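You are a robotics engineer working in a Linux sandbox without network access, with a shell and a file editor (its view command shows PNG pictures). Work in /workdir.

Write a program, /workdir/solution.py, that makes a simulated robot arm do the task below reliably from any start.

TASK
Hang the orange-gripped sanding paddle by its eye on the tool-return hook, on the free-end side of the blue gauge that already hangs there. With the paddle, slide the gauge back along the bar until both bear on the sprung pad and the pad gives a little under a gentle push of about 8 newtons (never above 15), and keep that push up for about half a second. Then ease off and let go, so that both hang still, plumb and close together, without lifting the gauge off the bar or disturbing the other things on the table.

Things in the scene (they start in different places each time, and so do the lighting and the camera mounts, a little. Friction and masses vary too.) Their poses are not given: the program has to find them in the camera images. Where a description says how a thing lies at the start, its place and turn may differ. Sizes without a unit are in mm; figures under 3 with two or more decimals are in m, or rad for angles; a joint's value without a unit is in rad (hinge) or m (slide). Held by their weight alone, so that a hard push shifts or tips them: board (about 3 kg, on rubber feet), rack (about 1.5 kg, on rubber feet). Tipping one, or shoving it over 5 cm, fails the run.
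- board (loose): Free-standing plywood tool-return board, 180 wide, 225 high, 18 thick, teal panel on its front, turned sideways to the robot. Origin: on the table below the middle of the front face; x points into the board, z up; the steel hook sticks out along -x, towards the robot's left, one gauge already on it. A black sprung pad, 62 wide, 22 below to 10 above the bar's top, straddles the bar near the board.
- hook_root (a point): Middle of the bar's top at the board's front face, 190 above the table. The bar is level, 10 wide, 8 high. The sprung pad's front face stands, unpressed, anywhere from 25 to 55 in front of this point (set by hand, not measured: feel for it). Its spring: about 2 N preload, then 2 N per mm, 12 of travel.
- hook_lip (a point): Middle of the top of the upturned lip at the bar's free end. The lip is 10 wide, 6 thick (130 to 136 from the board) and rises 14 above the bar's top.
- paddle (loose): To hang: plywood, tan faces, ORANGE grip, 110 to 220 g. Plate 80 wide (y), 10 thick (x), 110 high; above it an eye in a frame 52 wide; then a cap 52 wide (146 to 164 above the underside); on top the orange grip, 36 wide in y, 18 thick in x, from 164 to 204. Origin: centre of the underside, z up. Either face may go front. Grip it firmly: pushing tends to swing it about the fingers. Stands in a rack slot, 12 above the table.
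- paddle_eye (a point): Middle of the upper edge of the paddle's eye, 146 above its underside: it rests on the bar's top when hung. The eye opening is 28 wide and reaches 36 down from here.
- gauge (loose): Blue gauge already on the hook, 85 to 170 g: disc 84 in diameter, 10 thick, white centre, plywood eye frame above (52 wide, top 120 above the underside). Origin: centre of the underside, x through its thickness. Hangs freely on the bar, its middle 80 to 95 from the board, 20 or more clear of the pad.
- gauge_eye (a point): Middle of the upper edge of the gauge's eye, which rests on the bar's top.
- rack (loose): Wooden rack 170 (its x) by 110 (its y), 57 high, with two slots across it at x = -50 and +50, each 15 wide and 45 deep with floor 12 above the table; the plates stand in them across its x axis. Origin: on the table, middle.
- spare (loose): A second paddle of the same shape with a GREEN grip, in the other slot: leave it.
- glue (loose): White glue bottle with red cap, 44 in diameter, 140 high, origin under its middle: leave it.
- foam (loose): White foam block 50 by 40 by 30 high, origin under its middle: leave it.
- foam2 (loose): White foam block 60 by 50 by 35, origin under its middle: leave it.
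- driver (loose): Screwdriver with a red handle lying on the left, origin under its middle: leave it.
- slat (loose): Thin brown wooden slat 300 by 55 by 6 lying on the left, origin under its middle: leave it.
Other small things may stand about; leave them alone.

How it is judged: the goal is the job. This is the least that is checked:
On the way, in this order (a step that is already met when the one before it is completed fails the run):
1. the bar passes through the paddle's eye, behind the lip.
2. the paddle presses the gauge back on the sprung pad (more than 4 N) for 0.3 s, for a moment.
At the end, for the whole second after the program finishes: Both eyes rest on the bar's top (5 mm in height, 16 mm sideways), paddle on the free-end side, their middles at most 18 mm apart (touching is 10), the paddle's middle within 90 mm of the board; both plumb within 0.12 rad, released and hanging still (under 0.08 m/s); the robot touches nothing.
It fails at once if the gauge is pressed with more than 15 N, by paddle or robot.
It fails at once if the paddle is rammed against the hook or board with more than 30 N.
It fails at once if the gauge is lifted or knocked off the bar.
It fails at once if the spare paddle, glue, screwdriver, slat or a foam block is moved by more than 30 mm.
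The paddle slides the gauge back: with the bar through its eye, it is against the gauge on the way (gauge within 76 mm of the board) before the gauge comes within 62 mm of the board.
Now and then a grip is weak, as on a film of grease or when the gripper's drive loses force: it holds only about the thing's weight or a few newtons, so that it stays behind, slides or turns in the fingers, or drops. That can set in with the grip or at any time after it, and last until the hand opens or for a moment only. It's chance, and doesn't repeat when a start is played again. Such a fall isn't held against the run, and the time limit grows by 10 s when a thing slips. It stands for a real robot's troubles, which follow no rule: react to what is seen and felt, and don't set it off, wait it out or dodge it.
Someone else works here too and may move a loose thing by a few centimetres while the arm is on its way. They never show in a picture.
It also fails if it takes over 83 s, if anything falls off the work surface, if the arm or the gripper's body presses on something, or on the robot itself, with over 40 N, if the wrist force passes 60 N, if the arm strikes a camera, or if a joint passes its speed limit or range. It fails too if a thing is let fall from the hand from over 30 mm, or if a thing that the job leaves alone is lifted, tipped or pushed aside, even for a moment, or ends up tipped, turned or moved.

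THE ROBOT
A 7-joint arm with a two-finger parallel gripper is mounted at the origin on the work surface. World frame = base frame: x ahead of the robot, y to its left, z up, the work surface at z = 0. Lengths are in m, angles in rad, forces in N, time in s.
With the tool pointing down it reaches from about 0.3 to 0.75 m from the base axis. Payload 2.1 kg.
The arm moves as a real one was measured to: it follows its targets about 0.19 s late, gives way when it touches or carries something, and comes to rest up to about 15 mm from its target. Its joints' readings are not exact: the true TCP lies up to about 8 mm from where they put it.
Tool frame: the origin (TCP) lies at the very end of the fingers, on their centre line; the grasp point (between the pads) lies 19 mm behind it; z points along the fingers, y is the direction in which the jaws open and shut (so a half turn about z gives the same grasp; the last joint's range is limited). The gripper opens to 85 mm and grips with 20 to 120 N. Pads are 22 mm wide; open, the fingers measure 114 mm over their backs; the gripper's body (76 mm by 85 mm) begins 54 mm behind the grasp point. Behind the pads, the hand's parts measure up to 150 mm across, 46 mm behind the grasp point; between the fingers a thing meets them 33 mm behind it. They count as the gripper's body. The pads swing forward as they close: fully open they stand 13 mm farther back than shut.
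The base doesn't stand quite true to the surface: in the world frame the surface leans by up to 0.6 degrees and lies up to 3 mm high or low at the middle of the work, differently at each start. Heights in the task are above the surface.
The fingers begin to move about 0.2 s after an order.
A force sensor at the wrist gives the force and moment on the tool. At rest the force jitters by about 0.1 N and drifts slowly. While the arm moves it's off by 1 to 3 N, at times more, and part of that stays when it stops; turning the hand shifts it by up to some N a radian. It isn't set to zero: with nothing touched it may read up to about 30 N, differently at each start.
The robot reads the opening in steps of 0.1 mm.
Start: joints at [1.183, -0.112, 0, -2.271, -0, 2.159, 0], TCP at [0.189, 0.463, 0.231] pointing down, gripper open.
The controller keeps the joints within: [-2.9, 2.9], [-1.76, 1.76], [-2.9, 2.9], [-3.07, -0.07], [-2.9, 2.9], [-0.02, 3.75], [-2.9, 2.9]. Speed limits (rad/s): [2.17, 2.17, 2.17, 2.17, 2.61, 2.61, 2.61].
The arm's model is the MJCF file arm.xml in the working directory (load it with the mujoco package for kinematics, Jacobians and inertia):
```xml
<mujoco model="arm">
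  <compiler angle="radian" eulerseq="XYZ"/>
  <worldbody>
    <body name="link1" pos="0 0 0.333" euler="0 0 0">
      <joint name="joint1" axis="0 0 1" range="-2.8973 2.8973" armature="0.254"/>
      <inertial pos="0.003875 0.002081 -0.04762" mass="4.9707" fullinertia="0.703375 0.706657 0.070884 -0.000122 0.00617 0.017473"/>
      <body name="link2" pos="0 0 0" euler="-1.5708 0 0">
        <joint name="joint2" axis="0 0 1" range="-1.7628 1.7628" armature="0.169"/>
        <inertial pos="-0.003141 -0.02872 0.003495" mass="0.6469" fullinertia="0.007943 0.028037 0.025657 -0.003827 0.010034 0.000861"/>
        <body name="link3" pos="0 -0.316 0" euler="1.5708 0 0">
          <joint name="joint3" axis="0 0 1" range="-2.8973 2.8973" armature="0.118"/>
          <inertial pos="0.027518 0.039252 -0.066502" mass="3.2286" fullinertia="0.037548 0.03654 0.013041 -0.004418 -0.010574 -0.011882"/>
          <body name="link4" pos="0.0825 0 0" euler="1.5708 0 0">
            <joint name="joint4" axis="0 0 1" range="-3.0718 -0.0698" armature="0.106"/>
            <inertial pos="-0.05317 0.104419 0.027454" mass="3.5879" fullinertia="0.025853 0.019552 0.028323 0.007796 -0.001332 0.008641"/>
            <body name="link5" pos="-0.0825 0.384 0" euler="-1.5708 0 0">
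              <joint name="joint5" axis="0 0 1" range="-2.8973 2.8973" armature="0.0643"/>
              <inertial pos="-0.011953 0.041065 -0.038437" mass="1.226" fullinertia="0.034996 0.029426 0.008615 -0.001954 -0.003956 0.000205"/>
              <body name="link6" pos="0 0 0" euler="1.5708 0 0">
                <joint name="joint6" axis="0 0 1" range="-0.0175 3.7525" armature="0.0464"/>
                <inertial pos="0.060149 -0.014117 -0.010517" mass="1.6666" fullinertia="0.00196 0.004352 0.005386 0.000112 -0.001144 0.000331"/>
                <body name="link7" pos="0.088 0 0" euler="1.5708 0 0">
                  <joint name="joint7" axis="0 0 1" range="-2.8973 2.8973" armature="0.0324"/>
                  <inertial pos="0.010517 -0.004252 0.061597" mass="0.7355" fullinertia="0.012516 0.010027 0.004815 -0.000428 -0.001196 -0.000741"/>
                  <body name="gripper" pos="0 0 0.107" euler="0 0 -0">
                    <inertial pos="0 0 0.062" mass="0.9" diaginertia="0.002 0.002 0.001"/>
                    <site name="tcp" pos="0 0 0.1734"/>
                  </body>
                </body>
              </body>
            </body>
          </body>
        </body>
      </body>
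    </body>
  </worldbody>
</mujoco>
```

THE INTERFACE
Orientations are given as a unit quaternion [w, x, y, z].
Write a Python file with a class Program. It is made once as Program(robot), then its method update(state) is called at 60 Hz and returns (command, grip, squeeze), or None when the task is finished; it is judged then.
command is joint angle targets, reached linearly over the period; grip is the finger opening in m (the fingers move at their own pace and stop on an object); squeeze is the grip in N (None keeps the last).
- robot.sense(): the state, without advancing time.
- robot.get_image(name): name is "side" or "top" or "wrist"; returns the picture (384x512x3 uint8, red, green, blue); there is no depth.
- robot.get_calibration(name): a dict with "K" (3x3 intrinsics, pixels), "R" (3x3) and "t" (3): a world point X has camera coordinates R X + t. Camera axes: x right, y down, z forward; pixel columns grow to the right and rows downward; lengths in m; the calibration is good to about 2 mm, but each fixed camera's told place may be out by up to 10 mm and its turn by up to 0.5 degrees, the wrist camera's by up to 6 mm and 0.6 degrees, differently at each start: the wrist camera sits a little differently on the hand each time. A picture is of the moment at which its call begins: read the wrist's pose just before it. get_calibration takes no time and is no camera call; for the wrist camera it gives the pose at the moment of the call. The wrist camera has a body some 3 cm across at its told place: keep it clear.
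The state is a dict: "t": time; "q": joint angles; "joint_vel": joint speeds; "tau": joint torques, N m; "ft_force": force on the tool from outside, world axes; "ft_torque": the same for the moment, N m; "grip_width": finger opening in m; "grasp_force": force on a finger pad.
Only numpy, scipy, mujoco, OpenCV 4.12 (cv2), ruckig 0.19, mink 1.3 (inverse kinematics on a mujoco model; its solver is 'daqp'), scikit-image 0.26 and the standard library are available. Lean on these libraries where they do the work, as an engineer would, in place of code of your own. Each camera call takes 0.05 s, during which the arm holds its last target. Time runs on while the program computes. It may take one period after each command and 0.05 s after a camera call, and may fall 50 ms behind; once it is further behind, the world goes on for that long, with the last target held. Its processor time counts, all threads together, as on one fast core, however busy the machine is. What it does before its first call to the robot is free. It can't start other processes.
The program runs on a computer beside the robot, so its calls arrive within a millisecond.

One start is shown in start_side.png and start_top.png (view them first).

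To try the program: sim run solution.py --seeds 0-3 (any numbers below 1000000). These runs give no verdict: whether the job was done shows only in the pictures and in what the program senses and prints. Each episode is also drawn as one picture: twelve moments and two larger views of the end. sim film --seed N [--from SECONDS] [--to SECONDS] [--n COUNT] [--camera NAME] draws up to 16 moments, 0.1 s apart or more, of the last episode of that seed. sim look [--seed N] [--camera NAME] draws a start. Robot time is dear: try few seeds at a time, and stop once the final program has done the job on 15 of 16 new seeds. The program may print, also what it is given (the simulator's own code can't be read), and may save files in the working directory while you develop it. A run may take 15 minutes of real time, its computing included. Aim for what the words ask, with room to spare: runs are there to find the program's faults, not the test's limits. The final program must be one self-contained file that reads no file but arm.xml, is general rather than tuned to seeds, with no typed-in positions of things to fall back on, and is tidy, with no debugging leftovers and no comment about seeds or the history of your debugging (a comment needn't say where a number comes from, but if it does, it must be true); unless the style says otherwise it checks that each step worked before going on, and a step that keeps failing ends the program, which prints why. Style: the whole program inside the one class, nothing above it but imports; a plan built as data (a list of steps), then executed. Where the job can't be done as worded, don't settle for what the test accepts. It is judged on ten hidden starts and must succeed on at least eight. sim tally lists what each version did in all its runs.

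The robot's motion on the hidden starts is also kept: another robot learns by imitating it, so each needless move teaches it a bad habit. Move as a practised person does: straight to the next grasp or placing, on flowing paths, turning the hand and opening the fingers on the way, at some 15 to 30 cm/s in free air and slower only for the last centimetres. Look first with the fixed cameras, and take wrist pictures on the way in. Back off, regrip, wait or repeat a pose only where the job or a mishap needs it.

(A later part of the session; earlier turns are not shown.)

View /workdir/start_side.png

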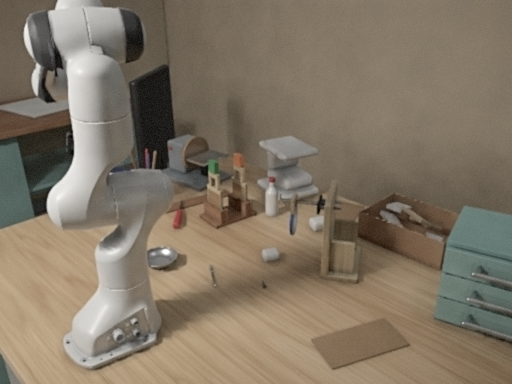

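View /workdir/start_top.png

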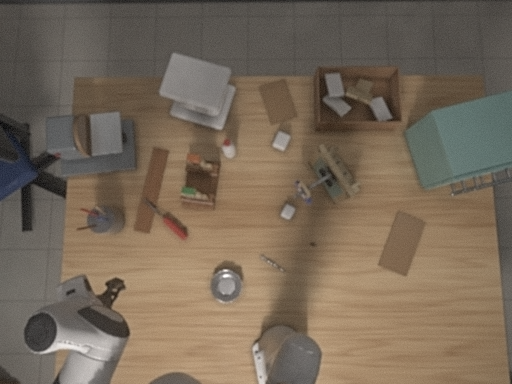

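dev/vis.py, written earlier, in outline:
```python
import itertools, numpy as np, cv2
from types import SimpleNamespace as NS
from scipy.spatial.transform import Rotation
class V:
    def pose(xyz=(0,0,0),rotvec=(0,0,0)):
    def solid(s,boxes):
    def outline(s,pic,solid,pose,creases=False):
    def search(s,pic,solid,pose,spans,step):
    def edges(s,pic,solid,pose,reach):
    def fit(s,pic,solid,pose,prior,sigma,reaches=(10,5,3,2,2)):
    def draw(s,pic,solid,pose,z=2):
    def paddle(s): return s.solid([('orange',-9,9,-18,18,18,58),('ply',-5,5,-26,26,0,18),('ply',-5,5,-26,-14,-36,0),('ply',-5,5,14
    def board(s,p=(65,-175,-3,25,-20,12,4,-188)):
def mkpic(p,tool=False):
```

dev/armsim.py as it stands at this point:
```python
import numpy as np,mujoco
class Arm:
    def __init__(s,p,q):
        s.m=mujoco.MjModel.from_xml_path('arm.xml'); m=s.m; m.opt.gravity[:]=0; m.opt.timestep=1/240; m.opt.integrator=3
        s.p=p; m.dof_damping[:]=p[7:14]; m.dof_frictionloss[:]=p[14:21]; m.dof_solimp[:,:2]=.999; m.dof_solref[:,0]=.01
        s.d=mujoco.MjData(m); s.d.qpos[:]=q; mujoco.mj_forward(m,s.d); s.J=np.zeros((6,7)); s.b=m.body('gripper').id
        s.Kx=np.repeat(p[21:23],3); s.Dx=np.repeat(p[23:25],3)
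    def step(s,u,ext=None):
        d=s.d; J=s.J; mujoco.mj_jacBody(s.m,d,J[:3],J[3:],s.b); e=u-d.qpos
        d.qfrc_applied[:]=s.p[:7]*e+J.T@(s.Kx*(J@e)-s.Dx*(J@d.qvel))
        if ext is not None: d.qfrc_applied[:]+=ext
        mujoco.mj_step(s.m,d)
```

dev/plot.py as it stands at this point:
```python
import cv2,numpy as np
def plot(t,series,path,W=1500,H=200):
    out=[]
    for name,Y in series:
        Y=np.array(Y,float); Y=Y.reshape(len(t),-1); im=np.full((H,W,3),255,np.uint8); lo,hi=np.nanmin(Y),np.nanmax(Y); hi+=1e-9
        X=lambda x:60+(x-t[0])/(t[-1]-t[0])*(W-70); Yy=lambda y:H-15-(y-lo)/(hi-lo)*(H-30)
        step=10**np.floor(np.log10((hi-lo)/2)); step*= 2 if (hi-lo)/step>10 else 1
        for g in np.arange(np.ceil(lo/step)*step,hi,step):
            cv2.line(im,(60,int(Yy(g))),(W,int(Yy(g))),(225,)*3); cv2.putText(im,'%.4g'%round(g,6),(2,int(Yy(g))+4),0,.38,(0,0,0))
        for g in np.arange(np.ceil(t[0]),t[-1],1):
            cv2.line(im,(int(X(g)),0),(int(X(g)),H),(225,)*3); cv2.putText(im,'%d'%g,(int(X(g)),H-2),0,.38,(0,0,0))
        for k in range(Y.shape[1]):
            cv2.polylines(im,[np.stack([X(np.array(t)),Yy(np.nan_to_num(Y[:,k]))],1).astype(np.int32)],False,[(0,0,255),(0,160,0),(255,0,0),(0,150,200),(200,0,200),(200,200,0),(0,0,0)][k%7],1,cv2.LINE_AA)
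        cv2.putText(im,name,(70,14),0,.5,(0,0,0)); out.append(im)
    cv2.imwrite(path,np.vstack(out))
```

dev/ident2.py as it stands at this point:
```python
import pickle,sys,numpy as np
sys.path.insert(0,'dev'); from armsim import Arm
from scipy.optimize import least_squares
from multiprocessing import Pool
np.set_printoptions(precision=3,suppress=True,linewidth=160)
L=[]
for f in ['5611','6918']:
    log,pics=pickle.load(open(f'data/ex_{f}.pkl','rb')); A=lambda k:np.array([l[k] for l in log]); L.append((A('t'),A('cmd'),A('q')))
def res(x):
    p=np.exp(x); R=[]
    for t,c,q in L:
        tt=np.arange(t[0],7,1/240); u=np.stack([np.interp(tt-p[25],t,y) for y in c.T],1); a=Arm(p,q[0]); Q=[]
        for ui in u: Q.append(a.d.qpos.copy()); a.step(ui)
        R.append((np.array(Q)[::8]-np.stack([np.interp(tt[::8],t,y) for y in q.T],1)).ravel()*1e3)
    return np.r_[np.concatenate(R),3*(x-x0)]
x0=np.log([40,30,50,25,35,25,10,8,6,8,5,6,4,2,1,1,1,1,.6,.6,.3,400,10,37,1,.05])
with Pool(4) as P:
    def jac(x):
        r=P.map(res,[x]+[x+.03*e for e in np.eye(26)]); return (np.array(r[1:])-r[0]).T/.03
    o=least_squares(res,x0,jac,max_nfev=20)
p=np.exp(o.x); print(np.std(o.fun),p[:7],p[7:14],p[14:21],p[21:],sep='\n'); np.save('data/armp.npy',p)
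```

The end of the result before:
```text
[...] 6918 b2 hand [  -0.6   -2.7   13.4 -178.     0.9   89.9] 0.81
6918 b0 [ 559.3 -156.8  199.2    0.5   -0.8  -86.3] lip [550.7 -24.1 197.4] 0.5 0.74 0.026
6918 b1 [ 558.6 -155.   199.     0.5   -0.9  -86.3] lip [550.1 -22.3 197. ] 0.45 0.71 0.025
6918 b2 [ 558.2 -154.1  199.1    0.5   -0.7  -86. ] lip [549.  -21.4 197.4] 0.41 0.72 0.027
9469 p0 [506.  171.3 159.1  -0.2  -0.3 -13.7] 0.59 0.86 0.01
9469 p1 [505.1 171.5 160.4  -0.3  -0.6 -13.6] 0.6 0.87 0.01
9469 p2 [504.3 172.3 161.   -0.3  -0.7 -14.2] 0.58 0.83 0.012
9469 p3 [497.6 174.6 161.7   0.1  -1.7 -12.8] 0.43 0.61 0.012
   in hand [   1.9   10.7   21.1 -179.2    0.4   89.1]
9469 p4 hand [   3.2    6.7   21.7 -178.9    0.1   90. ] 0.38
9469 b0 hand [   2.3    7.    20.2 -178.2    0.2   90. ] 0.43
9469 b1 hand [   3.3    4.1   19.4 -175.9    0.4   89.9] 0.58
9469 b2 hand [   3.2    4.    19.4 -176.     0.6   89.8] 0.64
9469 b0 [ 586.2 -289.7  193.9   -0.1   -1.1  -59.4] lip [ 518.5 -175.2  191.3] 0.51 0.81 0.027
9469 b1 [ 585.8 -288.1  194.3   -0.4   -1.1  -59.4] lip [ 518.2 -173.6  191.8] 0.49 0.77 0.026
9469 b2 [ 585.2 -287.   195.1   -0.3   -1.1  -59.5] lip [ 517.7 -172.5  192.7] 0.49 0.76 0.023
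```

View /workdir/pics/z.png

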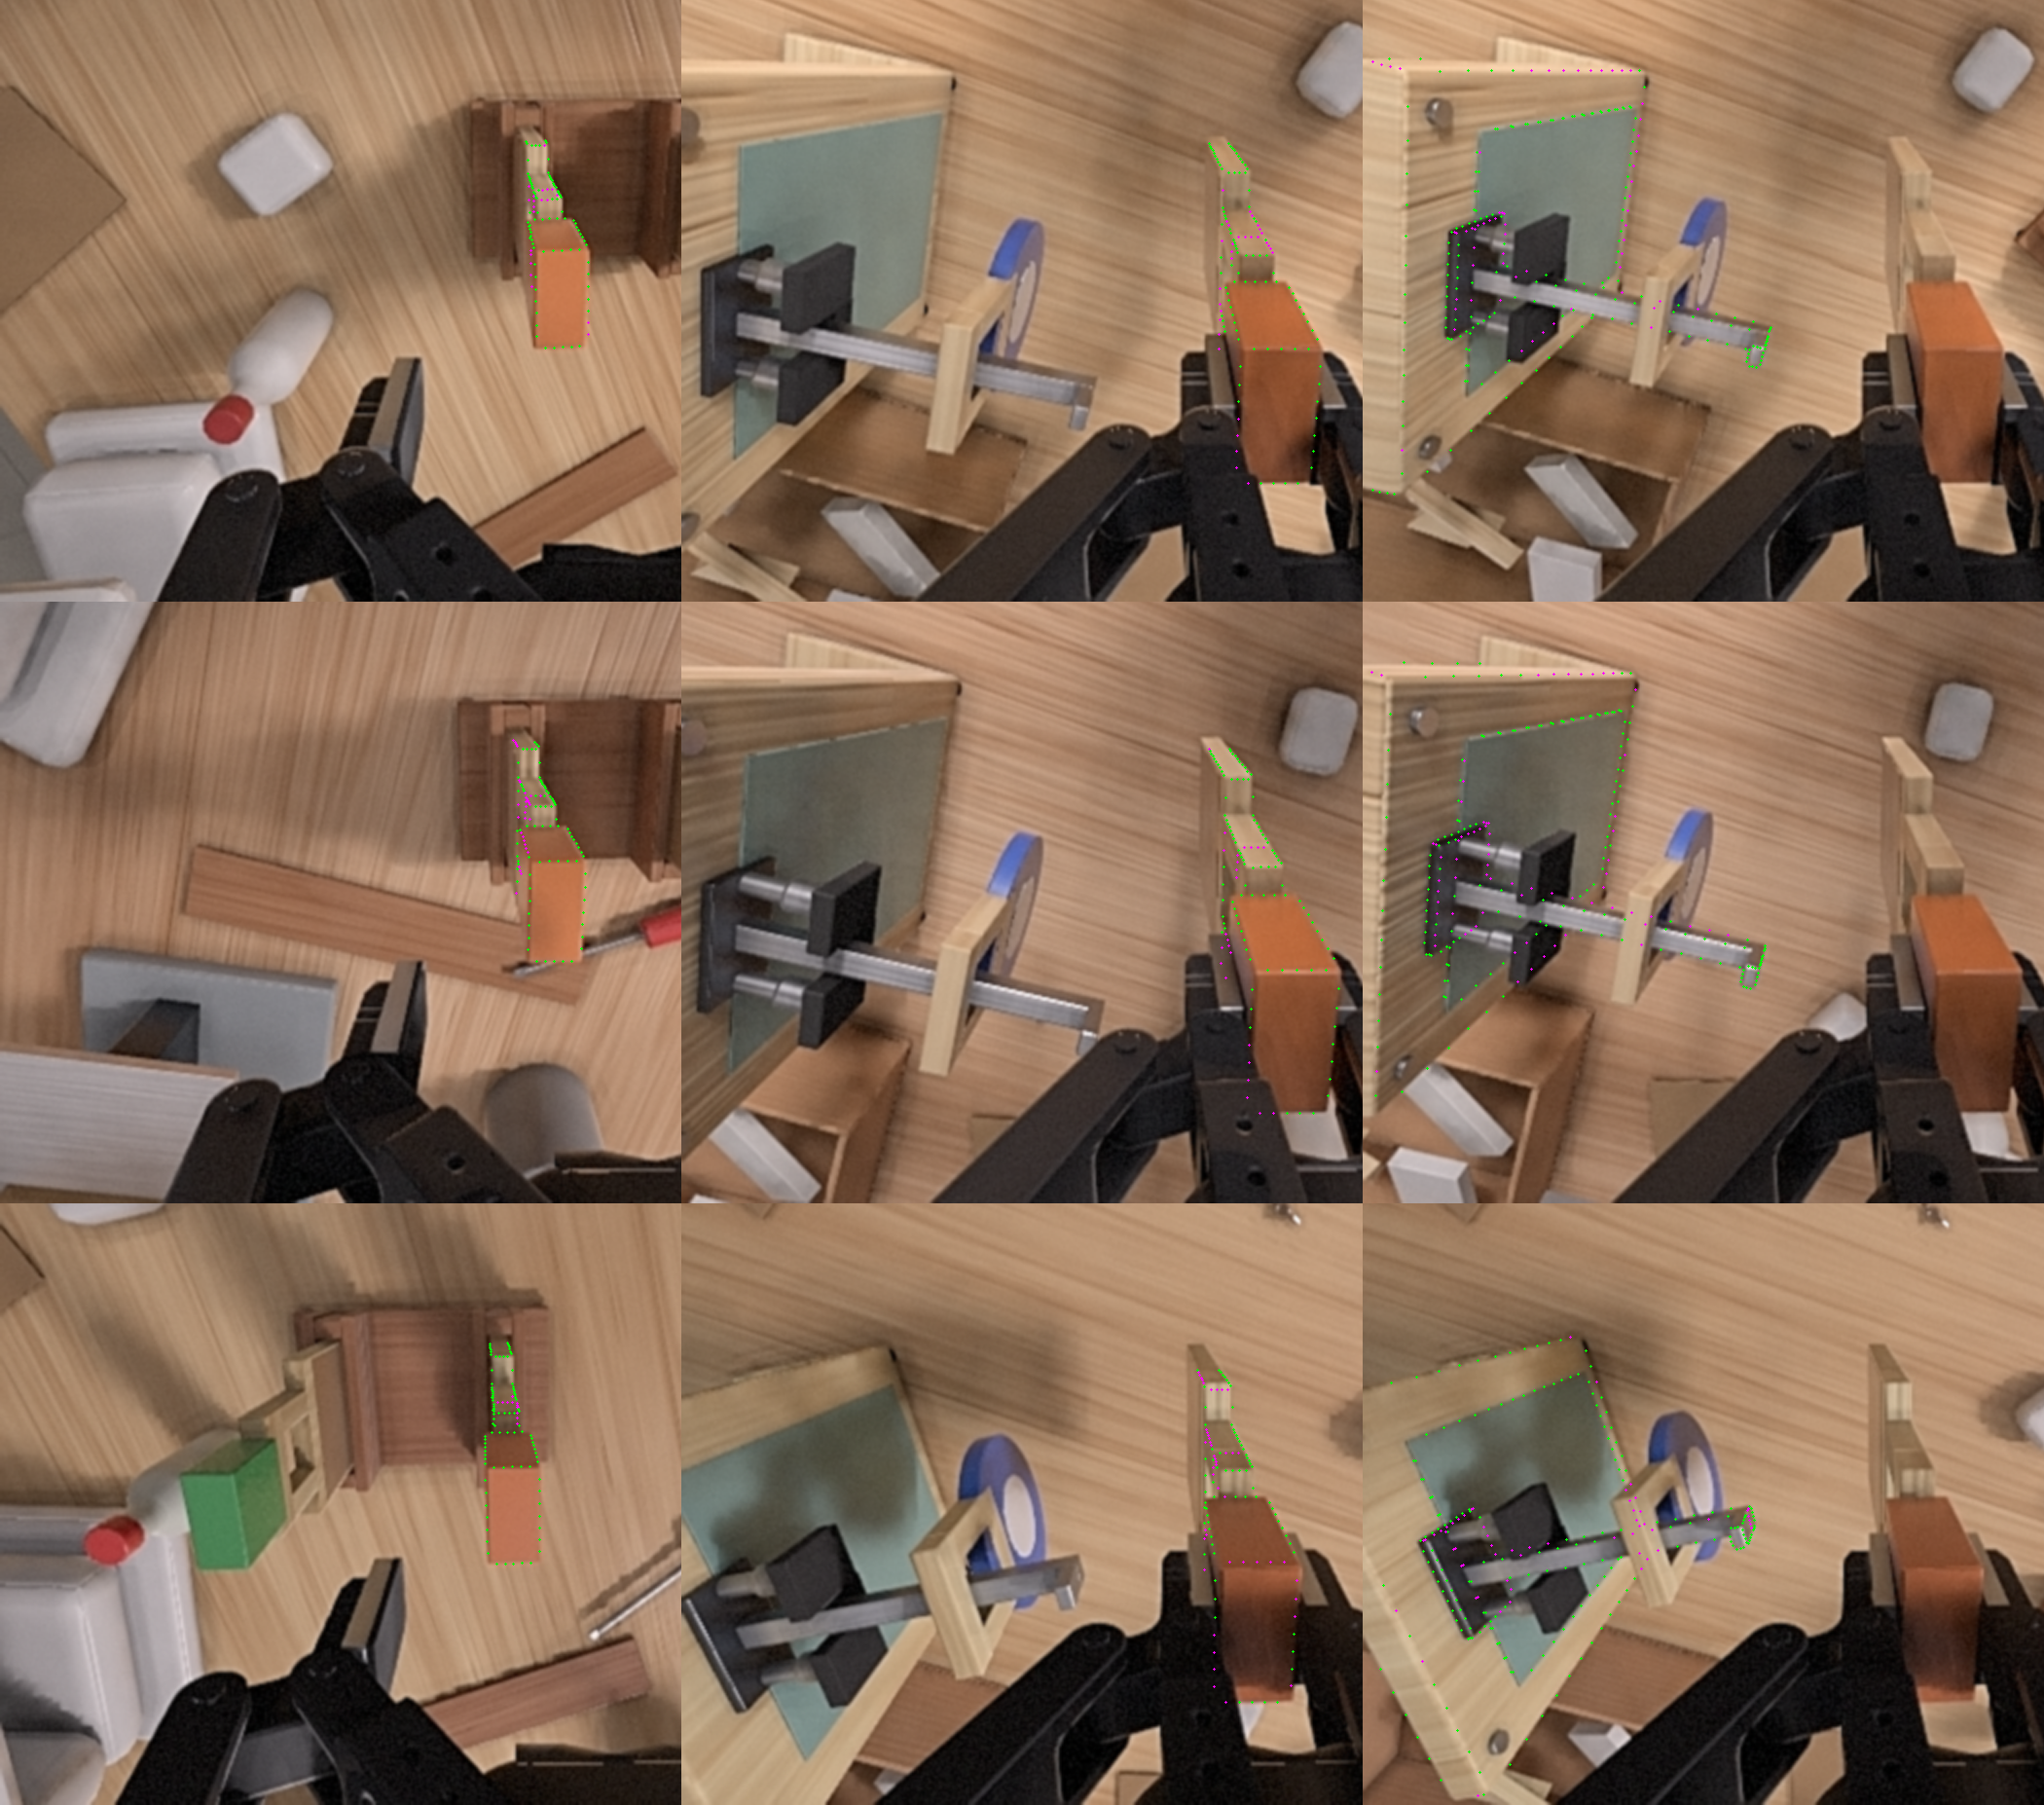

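```bash
cd /workdir; cat > dev/t3.py <<'E'
import sys,pickle,time; sys.path.insert(0,'dev'); from vis import *
np.set_printoptions(suppress=True,linewidth=150)
v=V(); ims=[]
F=v.solid([('dark',-11,11,42.7,50.2,-50,-13),('dark',-11,11,-50.2,-42.7,-50,-13),(None,-14,14,49,60,-70,-19),(None,-14,14,-60,-49,-70,-19),(None,-20,20,-70,70,-90,-46)])
log,pics=pickle.load(open(f'data/ex_5611.pkl','rb')); T=pics[2]['T']; c=pics[2]['c']
I=np.eye(4)
def one(p,name,dr=True):
    pic=mkpic(p,True); a,sc=v.search(pic,F,I,(.006,.006,.006,0,0,0),.0015); a,q=v.fit(pic,F,a,I,(.005,.005,.005,.005,.005,.005),(3,2,2)); print(name,show(a),round(sc,2),round(q,2))
    if dr: im=v.draw(pic,F,a,4); ims.append(np.hstack([im[1000:1400,640:920],im[1000:1400,1450:1830]]))
for k in range(8):
    d=pickle.load(open(f'data/snap{k}.pkl','rb')); one(dict(im=d['wrist'][0][0],c=c,T=T),k)
for f in ['5611','6918','9469']:
    log,pics=pickle.load(open(f'data/ex_{f}.pkl','rb'))
    for p in pics[2:6]: one(p,f+p['tag'],p['tag']=='p2' and f=='9469')
cv2.imwrite('pics/z.png',np.vstack([np.hstack(ims[k:k+3]) for k in (0,3,6)])[...,::-1])
E
OMP_NUM_THREADS=1 python dev/t3.py
```

View /workdir/pics/z.png

```text
0 [ 1.5 -1.7 -3.2 -0.   0.  -0. ] 0.69 0.55
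1 [ 4.  -2.2 -4.8  0.  -0.   0.1] 0.64 0.59
2 [ 3.7  2.9 -2.6  0.   0.  -0. ] 0.77 0.77
3 [ 4.7 -3.  -3.2 -0.  -0.  -0.1] 0.66 0.68
4 [-0.3 -1.1  1.7 -0.   0.  -0. ] 0.69 0.63
5 [-2.1 -3.5  2.3 -0.   0.  -0. ] 0.78 0.68
6 [ 5.5 -2.8  0.3 -0.  -0.   0. ] 0.8 0.47
7 [ 1.6  0.3 -2.9 -0.   0.  -0. ] 0.69 0.66
5611start [ 5.4 -1.7 -1.8 -0.  -0.  -0. ] 0.65 0.77
5611p0 [ 4.  -2.3 -4.4  0.   0.   0. ] 0.65 0.8
5611p1 [ 5.7 -1.9 -1.3 -0.  -0.  -0. ] 0.75 0.77
5611p2 [ 5.7 -1.9 -1.3 -0.  -0.  -0. ] 0.77 0.77
6918start [ 4.7 -3.  -3.1 -0.  -0.  -0.1] 0.66 0.64
6918p0 [ 3.8 -1.9 -4.7 -0.  -0.  -0.1] 0.8 0.59
6918p1 [ 5.1 -3.1 -2.4 -0.  -0.  -0.1] 0.72 0.66
6918p2 [ 6.3 -4.  -0.7 -0.  -0.  -0. ] 0.73 0.55
9469start [ 3.9  2.8 -2.4 -0.   0.  -0.1] 0.77 0.73
9469p0 [ 4.3  2.7 -1.8 -0.   0.  -0.1] 0.82 0.69
9469p1 [ 4.2  2.7 -1.8 -0.   0.  -0.1] 0.79 0.69
9469p2 [ 6.   5.3  1.  -0.1 -0.  -0.1] 0.79 0.62
```

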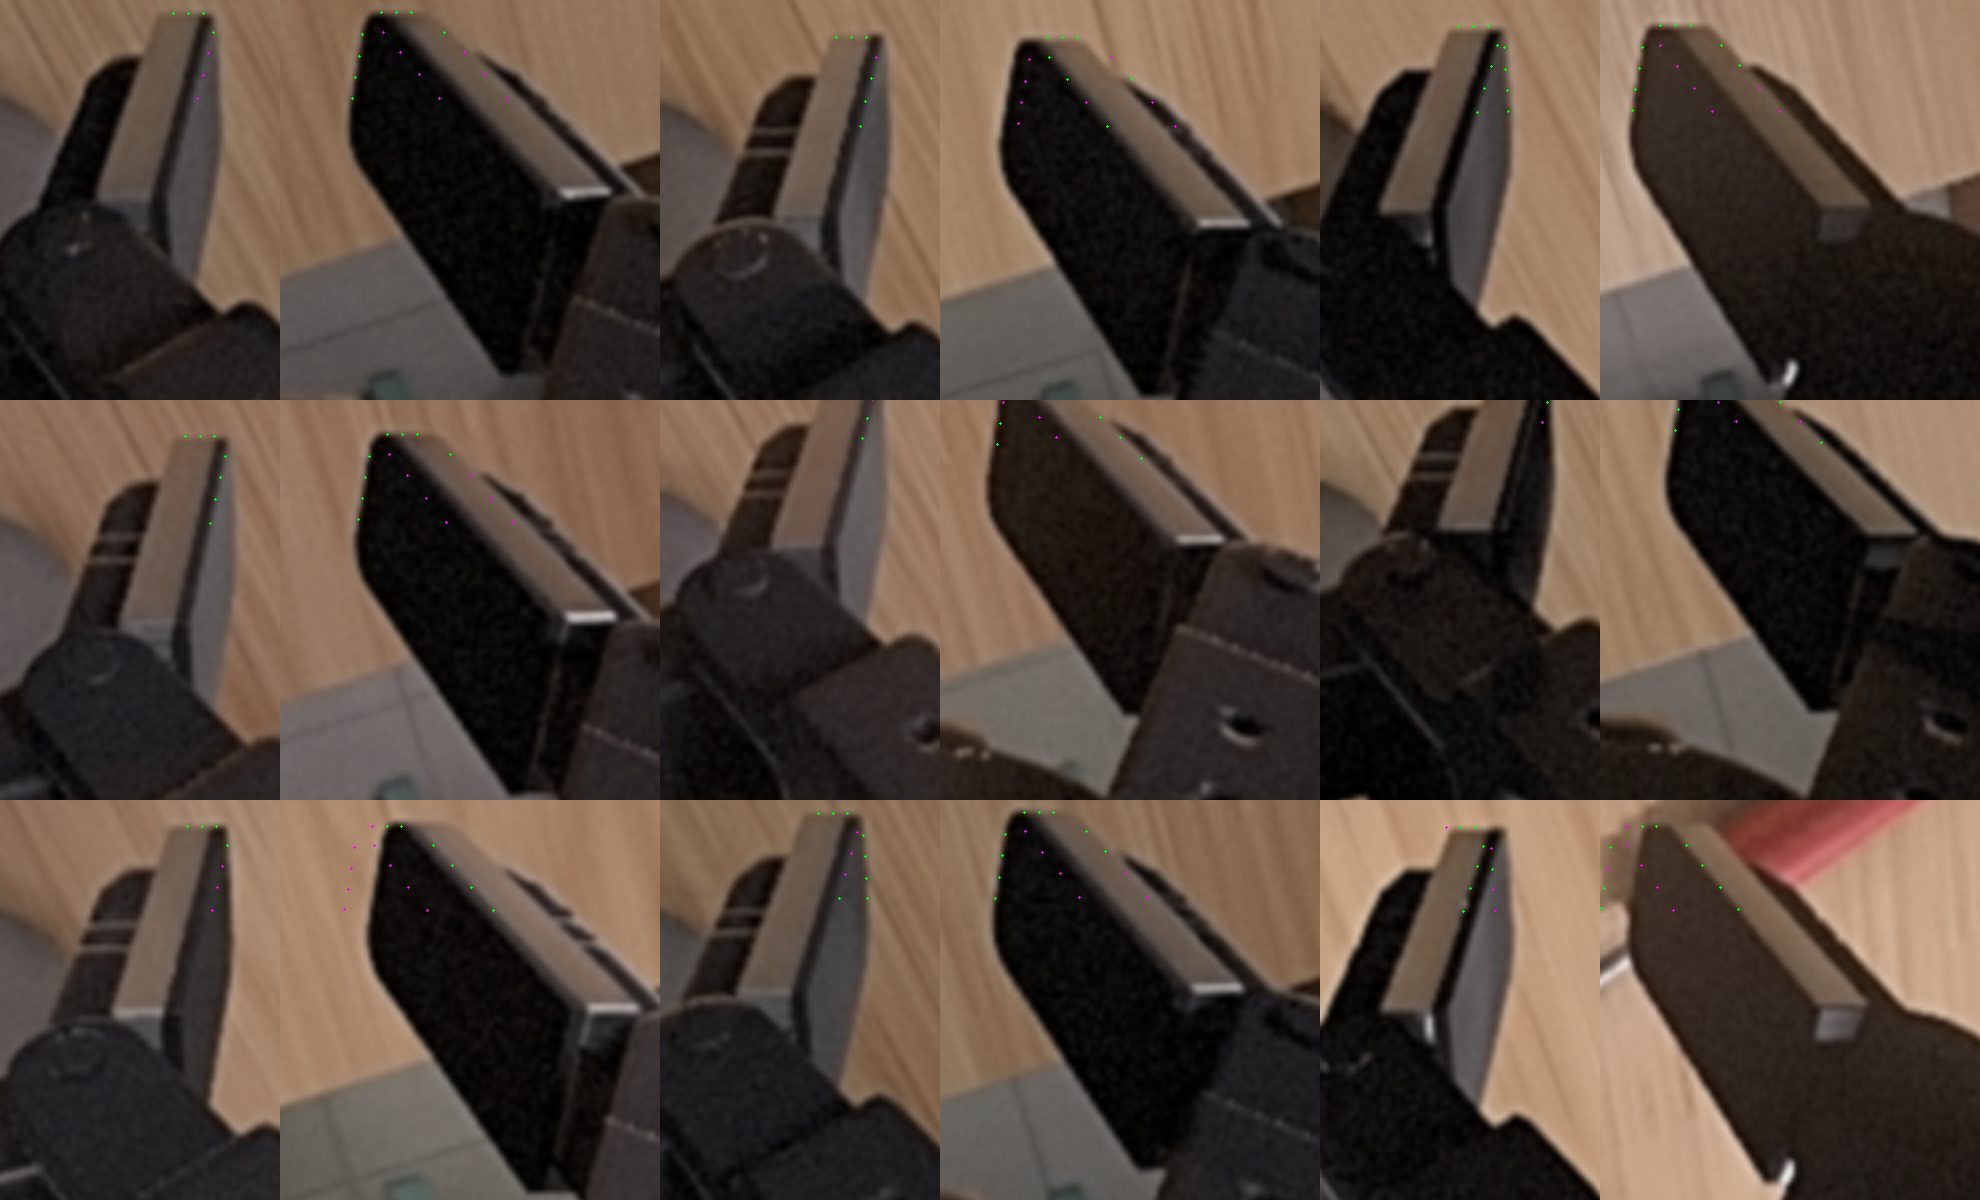

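```bash
cd /workdir; cat > dev/t4.py <<'E'
import sys,pickle,time; sys.path.insert(0,'dev'); from vis import *
from skimage.feature import peak_local_max
np.set_printoptions(suppress=True,linewidth=150)
v=V(); ims=[]
g=88
B=v.solid([('ply',g,g+18,-90,90,-188,35),('teal',g-1,g,-65,65,-175,-3),('steel',g-4,g,-25,25,-20,12),('steel',g-136,g-4,-5,5,-8,0),('steel',g-40,g-32,-31,31,-22,10),('ply',-5,5,-26,26,-24,12),('blue',-5,5,-38,38,-104,-28)])
xs=np.arange(.25,.8,.004); ys=np.arange(-.5,.5,.004)
def plane(score,pic,z):
    X=np.stack([*np.meshgrid(xs,ys,indexing='ij'),np.full((len(xs),len(ys)),z)],-1); p=(X@pic.cam[:3,:3].T+pic.cam[:3,3])@pic.K.T
    return cv2.remap(score,(p[...,:2]/p[...,2:]).astype('f4'),None,cv2.INTER_LINEAR)
for k in range(8):
    d=pickle.load(open(f'data/snap{k}.pkl','rb')); pics=[mkpic(dict(im=d[n][0][0],c=d[n][1])) for n in('top','side')]; t=time.time()
    M=[]
    for p in pics:
        R,G,Bl=cv2.split(p.rgb); s=(Bl-G)/(R+G+Bl+30)*300; s=s-cv2.medianBlur(np.clip(s+128,0,255).astype('u1'),21)+128+np.minimum(s,0)*.5
        M.append(cv2.dilate(plane(s,p,.124),np.ones((7,7))))
    m=cv2.GaussianBlur(np.minimum(*M)+.25*np.maximum(*M),(0,0),2); pk=peak_local_max(m,8,num_peaks=4); res=[]
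    for i,j in pk:
        c=[v.search(pics[0],B,v.pose((xs[i],ys[j],.19),(0,0,y)),(.02,.02,0,0,0,.15),.005) for y in np.radians([-130,-110,-90,-70,-50,-30])]
        p,sc=max(c,key=lambda a:a[1]); res.append((sc,m[i,j],p))
    print(k,round(time.time()-t,2),[(round(float(a),2),int(b),show(p)[[0,1,5]].tolist()) for a,b,p in res])
    p=max(res,key=lambda a:a[0])[2]; ims.append(v.draw(pics[0],B,p,4)[480:900,1050:1500])
cv2.imwrite('pics/z.png',np.vstack([np.hstack(ims[k:k+4]) for k in (0,4)])[...,::-1])
E
OMP_NUM_THREADS=1 python dev/t4.py
cat > dev/ctl.py <<'E'
import sys,numpy as np,mujoco,mink,ruckig; sys.path.insert(0,'dev'); from armsim import Arm; from plot import plot
from scipy.spatial.transform import Rotation as Rot
p=np.load('data/armp.npy'); m=mujoco.MjModel.from_xml_path('arm.xml')
def prof(L,v,a):
    i=ruckig.InputParameter(1); i.target_position=[1]; i.max_velocity=[v/L]; i.max_acceleration=[a/L]; i.max_jerk=[a*5/L]; T=ruckig.Trajectory(1); ruckig.Ruckig(1).calculate(i,T); return T
S=[(0,[0,0,.05,0],.2),(0,[.31,-.2,0,.4],.28),(1.3,[0,0,-.097,0],.15),(3.,[0,0,.15,0],.25),(3.45,[.03,-.28,0,-1.2],.25),(4.5,[0,0,-.097,0],.2),(5.6,[.015,-.042,0,0],.07),(6.2,[0,0,-.017,0],.04),(6.2,[.02,-.055,0,0],.025)]
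S=[(t,np.array(d),prof(np.linalg.norm(d[:3]),v,.7)) for t,d,v in S]
def run(ff,ki,kp,lag,fs=1,w=.003):
    q0=np.array([1.183,-.112,0,-2.271,0,2.159,0]); pp=p.copy(); pp[14:21]*=fs; a=Arm(pp,q0); cfg=mink.Configuration(m,q0); k=mink.Configuration(m,q0); T0=cfg.get_transform_frame_to_world('tcp','site').as_matrix()
    task=mink.FrameTask('tcp','site',1,.3); post=mink.PostureTask(m,[0,0,.3,0,0,0,0]); post.set_target(q0)
    def ref(t):
        x=sum(d*T.at_time(min(max(t-t0,0),T.duration))[0][0] for t0,d,T in S); return T0[:3,3]+x[:3],Rot.from_rotvec([0,0,x[3]])*Rot.from_matrix(T0[:3,:3])
    I=np.zeros(6); s=np.zeros(7); U=[q0]*16; E=[]; C=[]
    for n in range(9*60):
        t=n/60; k.update(a.d.qpos); T=k.get_transform_frame_to_world('tcp','site').as_matrix(); pr,Rr=ref(t-lag); e=np.r_[pr-T[:3,3],(Rr*Rot.from_matrix(T[:3,:3]).inv()).as_rotvec()]
        vv=(ref(t-lag+.05)[0]-ref(t-lag-.05)[0])*10; sp=np.linalg.norm(vv); ec=e.copy(); ec[:3]-=vv*np.clip(e[:3]@vv/(sp**2+1e-9),-.06,.06)
        I+=ki*ec/60; pr,Rr=ref(t); qo=cfg.q.copy()
        task.set_target(mink.SE3.from_rotation_and_translation(mink.SO3.from_matrix(Rr.as_matrix()),pr))
        for _ in range(2): cfg.integrate_inplace(mink.solve_ik(cfg,[task,post],1/60,'daqp',1e-6),1/60)
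        s=np.clip(s+(cfg.q-qo)/w,-1,1); J=np.zeros((6,7)); mujoco.mj_jacBody(m,cfg.data,J[:3],J[3:],8); K=np.diag(p[:7])+J.T@np.diag(np.repeat(p[21:23],3))@J
        mujoco.mj_jacSite(m,cfg.data,J[:3],J[3:],0)
        u=cfg.q+ff*np.linalg.solve(K,p[14:21]*s)+np.linalg.pinv(J)@(I+kp*ec)
        U+=list(np.linspace(U[-1],u,5)[1:]); 
        for j in range(4): a.step(U[-20+j])
        E.append(np.r_[ec[:3]*1e3,e[3:]*100])
    return np.array(E)
O=[]
for args in [(0,2.5,.4,.22),(.8,0,0,.22),(.8,2,0,.22),(.8,2.5,.4,.22),(.8,3.5,.6,.22),(.8,2.5,.4,.22,.6),(.8,2.5,.4,.22,1.4)]:
    E=run(*args); O.append((str(args),E)); print(args,np.abs(E[135:175,:3]).max(0).round(1),np.abs(E[325:,:3]).max(0).round(1),E[:,:3].std().round(2))
plot(np.arange(540)/60,O,'pics/d.png')
E
OMP_NUM_THREADS=1 python dev/ctl.py
```

View /workdir/pics/z.png

View /workdir/pics/d.png

```text
0 0.33 [(0.23, 27, [538.5, -93.9, -64.3]), (0.08, 15, [666.2, -59.6, -107.1]), (0.09, 8, [554.0, -173.6, -61.4]), (0.08, 4, [643.8, 34.6, -78.6])]
1 0.26 [(0.27, 37, [568.2, -158.6, -78.6]), (0.15, 4, [693.9, -420.7, -58.6]), (0.07, 4, [638.7, 76.9, -138.6]), (0.1, 3, [711.0, -259.3, -38.6])]
2 0.22 [(0.35, 33, [518.0, -186.4, -61.4]), (0.07, 7, [751.0, -236.0, -98.6]), (0.05, 6, [673.7, 14.5, -21.4]), (0.1, 5, [320.4, 324.0, -78.6])]
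3 0.16 [(0.27, 45, [542.5, -69.9, -78.6]), (0.12, 3, [455.5, 440.2, -130.0]), (0.07, 3, [663.1, 164.5, -104.3]), (0.14, 3, [331.5, 350.7, -67.1])]
4 0.19 [(0.3, 42, [566.5, -209.9, -78.6]), (0.09, 5, [648.0, 22.8, -30.0]), (0.15, 4, [673.9, -424.7, -55.7]), (0.06, 2, [728.0, -204.8, -78.6])]
5 0.21 [(0.14, 38, [532.8, 18.8, -67.1]), (0.1, 12, [622.9, 51.5, -132.9]), (0.11, 6, [578.0, 460.0, -84.3]), (0.07, 5, [655.0, 194.5, -121.4])]
6 0.22 [(0.19, 39, [572.8, -69.2, -78.6]), (0.06, 8, [614.0, 470.0, -95.7]), (0.09, 4, [688.3, 62.8, -21.4]), (0.07, 4, [717.5, -361.9, -118.6])]
7 0.17 [(0.21, 34, [539.0, -50.6, -58.6]), (0.1, 7, [656.5, 48.3, -41.4]), (0.12, 4, [347.0, 319.2, -67.1]), (0.06, 4, [650.0, 146.4, -101.4])]
(0, 2.5, 0.4, 0.22) [2.3 3.7 2.6] [4.1 2.1 5.7] 2.04
(0.8, 0, 0, 0.22) [3.4 3.  4.5] [2.4 4.2 6.2] 2.07
(0.8, 2, 0, 0.22) [4.6 2.  4.7] [4.2 4.3 8.5] 2.46
(0.8, 2.5, 0.4, 0.22) [3.3 2.  4.5] [3.7 2.2 9.2] 2.03
(0.8, 3.5, 0.6, 0.22) [2.9 2.4 4.5] [ 4.4  1.6 10.3] 2.05
(0.8, 2.5, 0.4, 0.22, 0.6) [3.  2.7 6.5] [ 3.7  2.  10.5] 2.27
(0.8, 2.5, 0.4, 0.22, 1.4) [3.5 2.1 1.1] [3.8 2.4 6.9] 1.98
```

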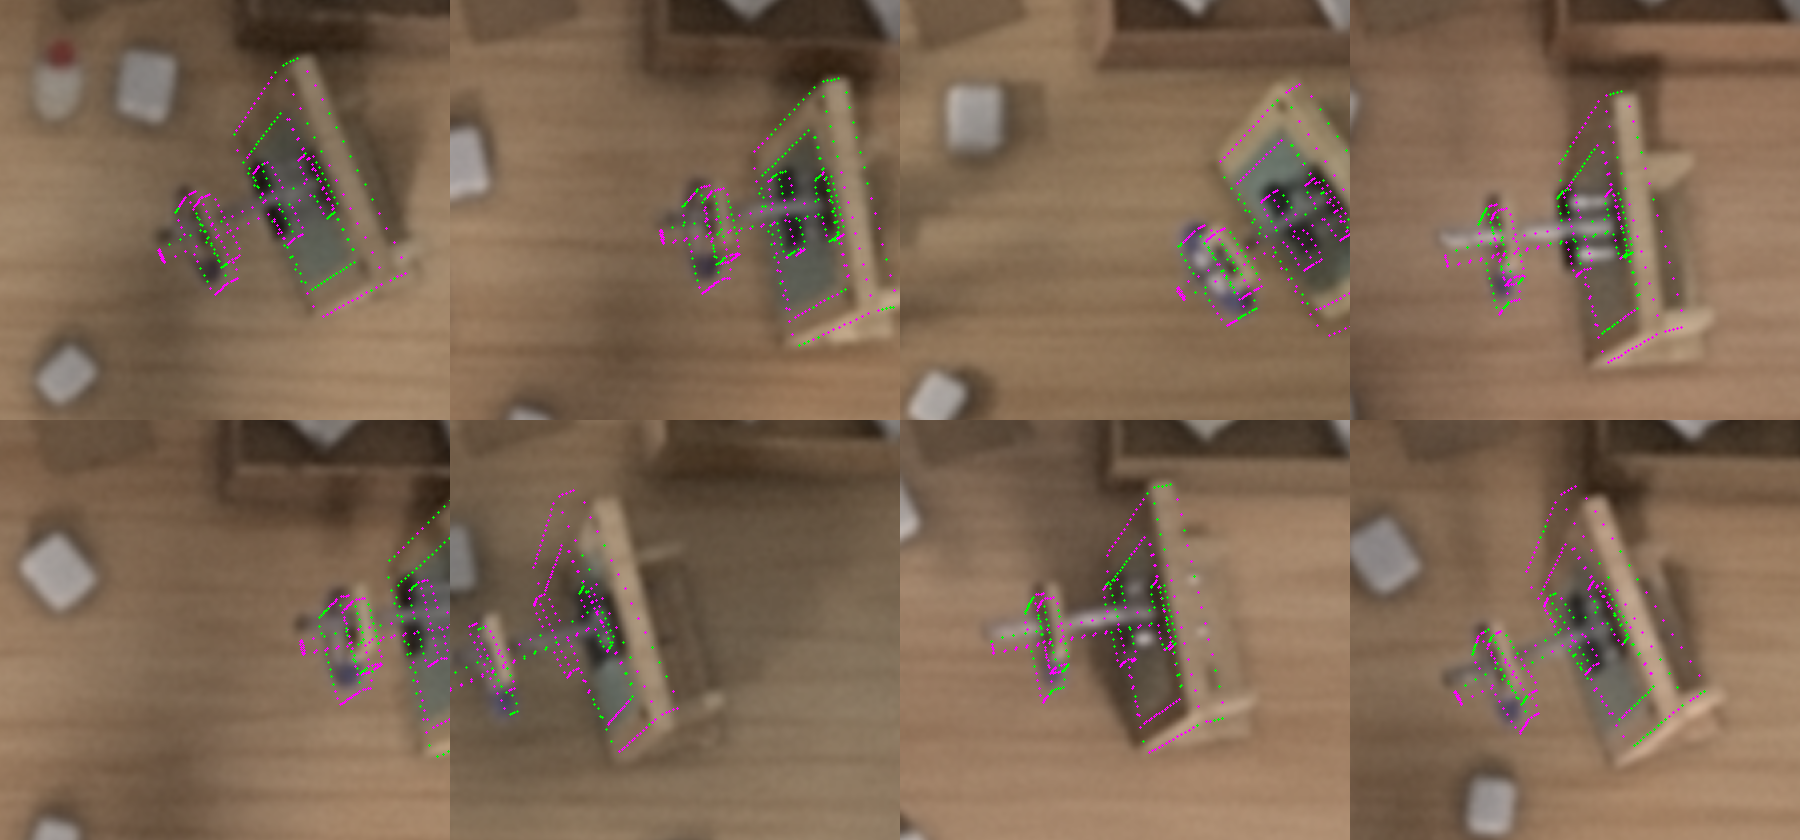

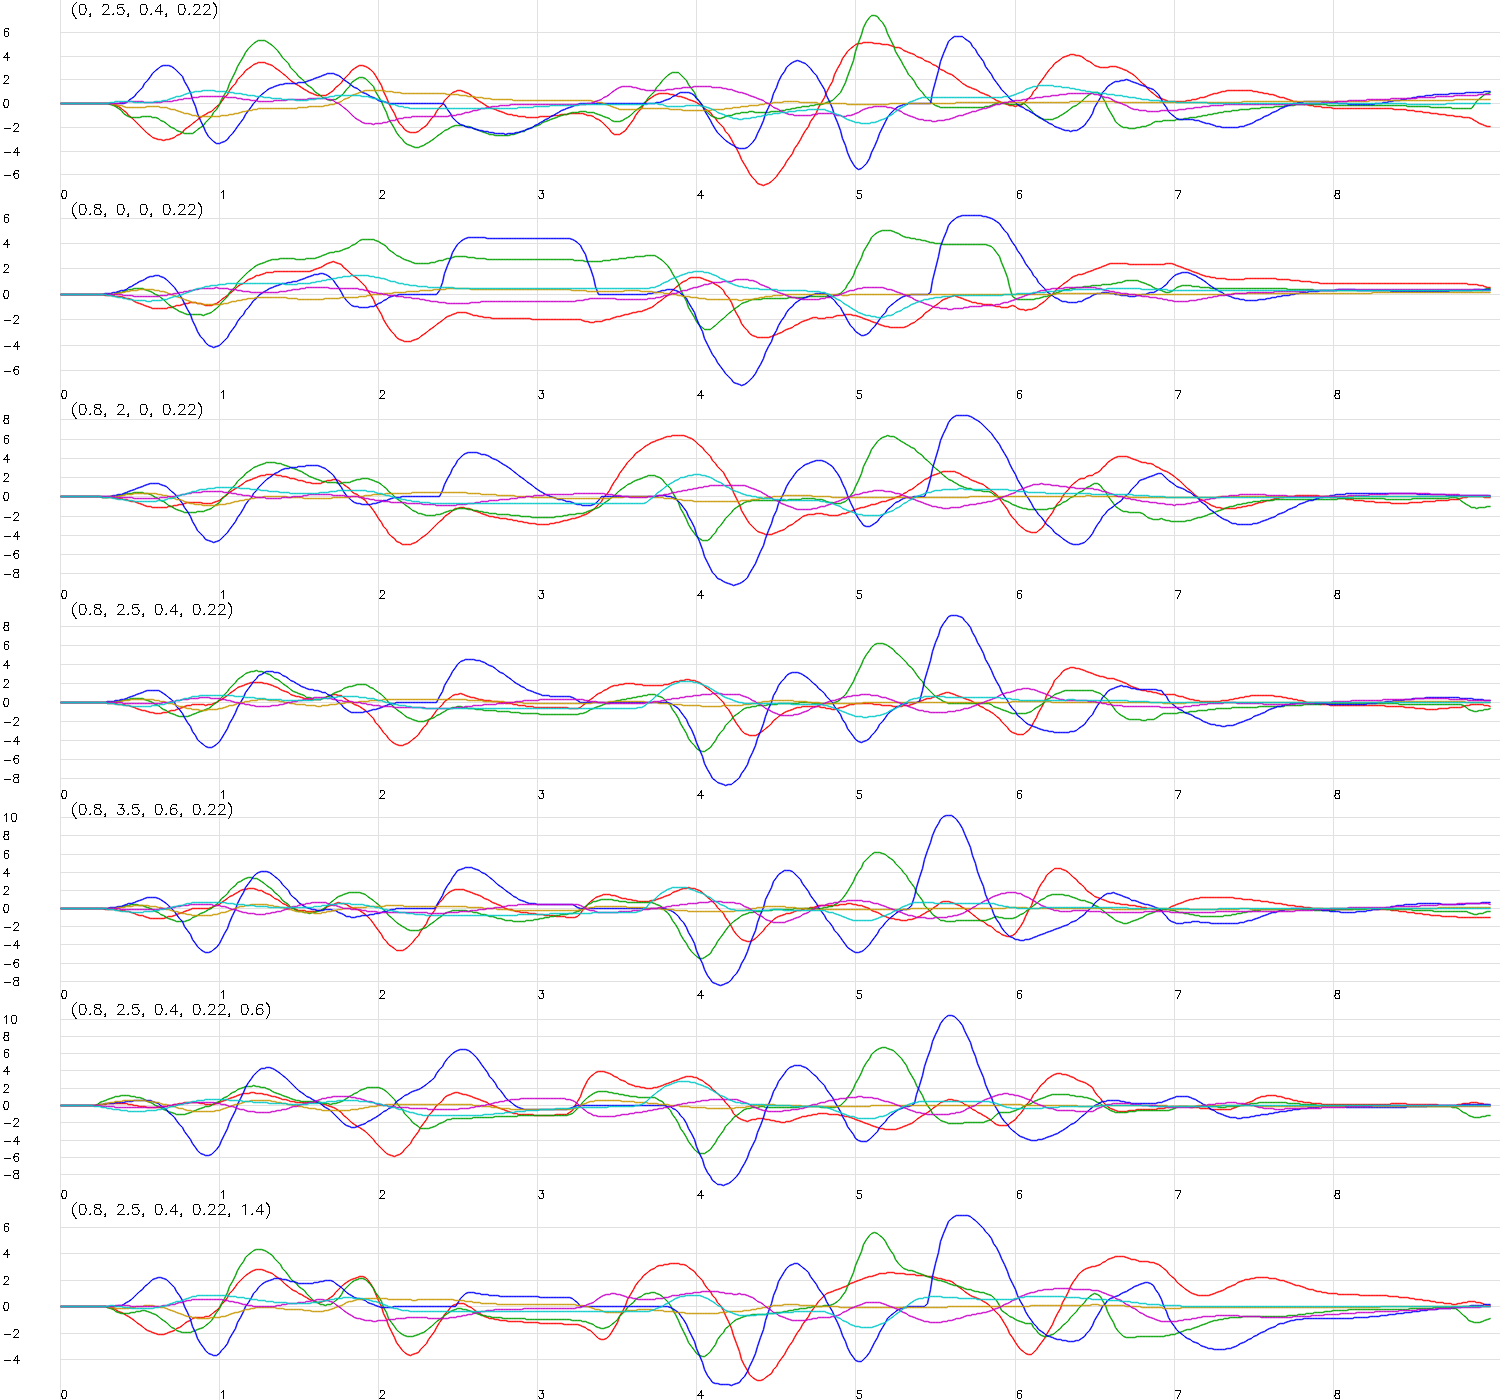

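```bash
cd /workdir; python - <<'E'
s=open('dev/ctl.py').read()
s=s.replace("ec[:3]-=vv*np.clip(e[:3]@vv/(sp**2+1e-9),-.06,.06)","ec[:3]-=vv*np.clip(e[:3]@vv/(sp**2+1e-9),-.02,.02)")
s=s.replace("        mujoco.mj_jacSite(","        D=np.diag(p[7:14])+J.T@np.diag(np.repeat(p[23:25],3))@J; h=.05; a0,b0=ref(t-h); a1,b1=ref(t+h); v0=np.r_[pr-a0,(Rr*b0.inv()).as_rotvec()]/h; v1=np.r_[a1-pr,(b1*Rr.inv()).as_rotvec()]/h\n        mujoco.mj_jacSite(")
s=s.replace("u=cfg.q+ff*np.linalg.solve(K,p[14:21]*s)+np.linalg.pinv(J)@(I+kp*ec)","""Wt=np.diag([1,1,.1,1,1,1,1]); Ji=Wt@np.linalg.pinv(J@Wt); mujoco.mj_forward(m,cfg.data); Ma=np.zeros(7); mujoco.mj_mulM(m,cfg.data,Ma,Ji@(v1-v0)/h)
        u=cfg.q+np.linalg.solve(K,ff*p[14:21]*s+Ma+D@Ji@(v0+v1)/2)+Ji@(I+kp*ec)""").replace(",.22",",.075")
open('dev/ctl.py','w').write(s)
E
OMP_NUM_THREADS=1 python dev/ctl.py
```

```text
(0, 2.5, 0.4, 0.075) [1.4 1.4 1.9] [4.  1.3 1.4] 1.87
(0.8, 0, 0, 0.075) [1.1 0.3 1. ] [2.  1.  0.8] 0.75
(0.8, 2, 0, 0.075) [0.1 0.9 1.5] [1.1 0.4 0.6] 0.65
(0.8, 2.5, 0.4, 0.075) [0.2 0.3 1. ] [1.2 0.5 0.9] 0.56
(0.8, 3.5, 0.6, 0.075) [0.1 0.2 0.8] [1.3 0.7 1.4] 0.62
(0.8, 2.5, 0.4, 0.075, 0.6) [0.3 0.4 1.9] [2.9 0.8 1.8] 0.96
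(0.8, 2.5, 0.4, 0.075, 1.4) [0.5 0.8 0.7] [2.9 0.8 1.2] 1.17
```

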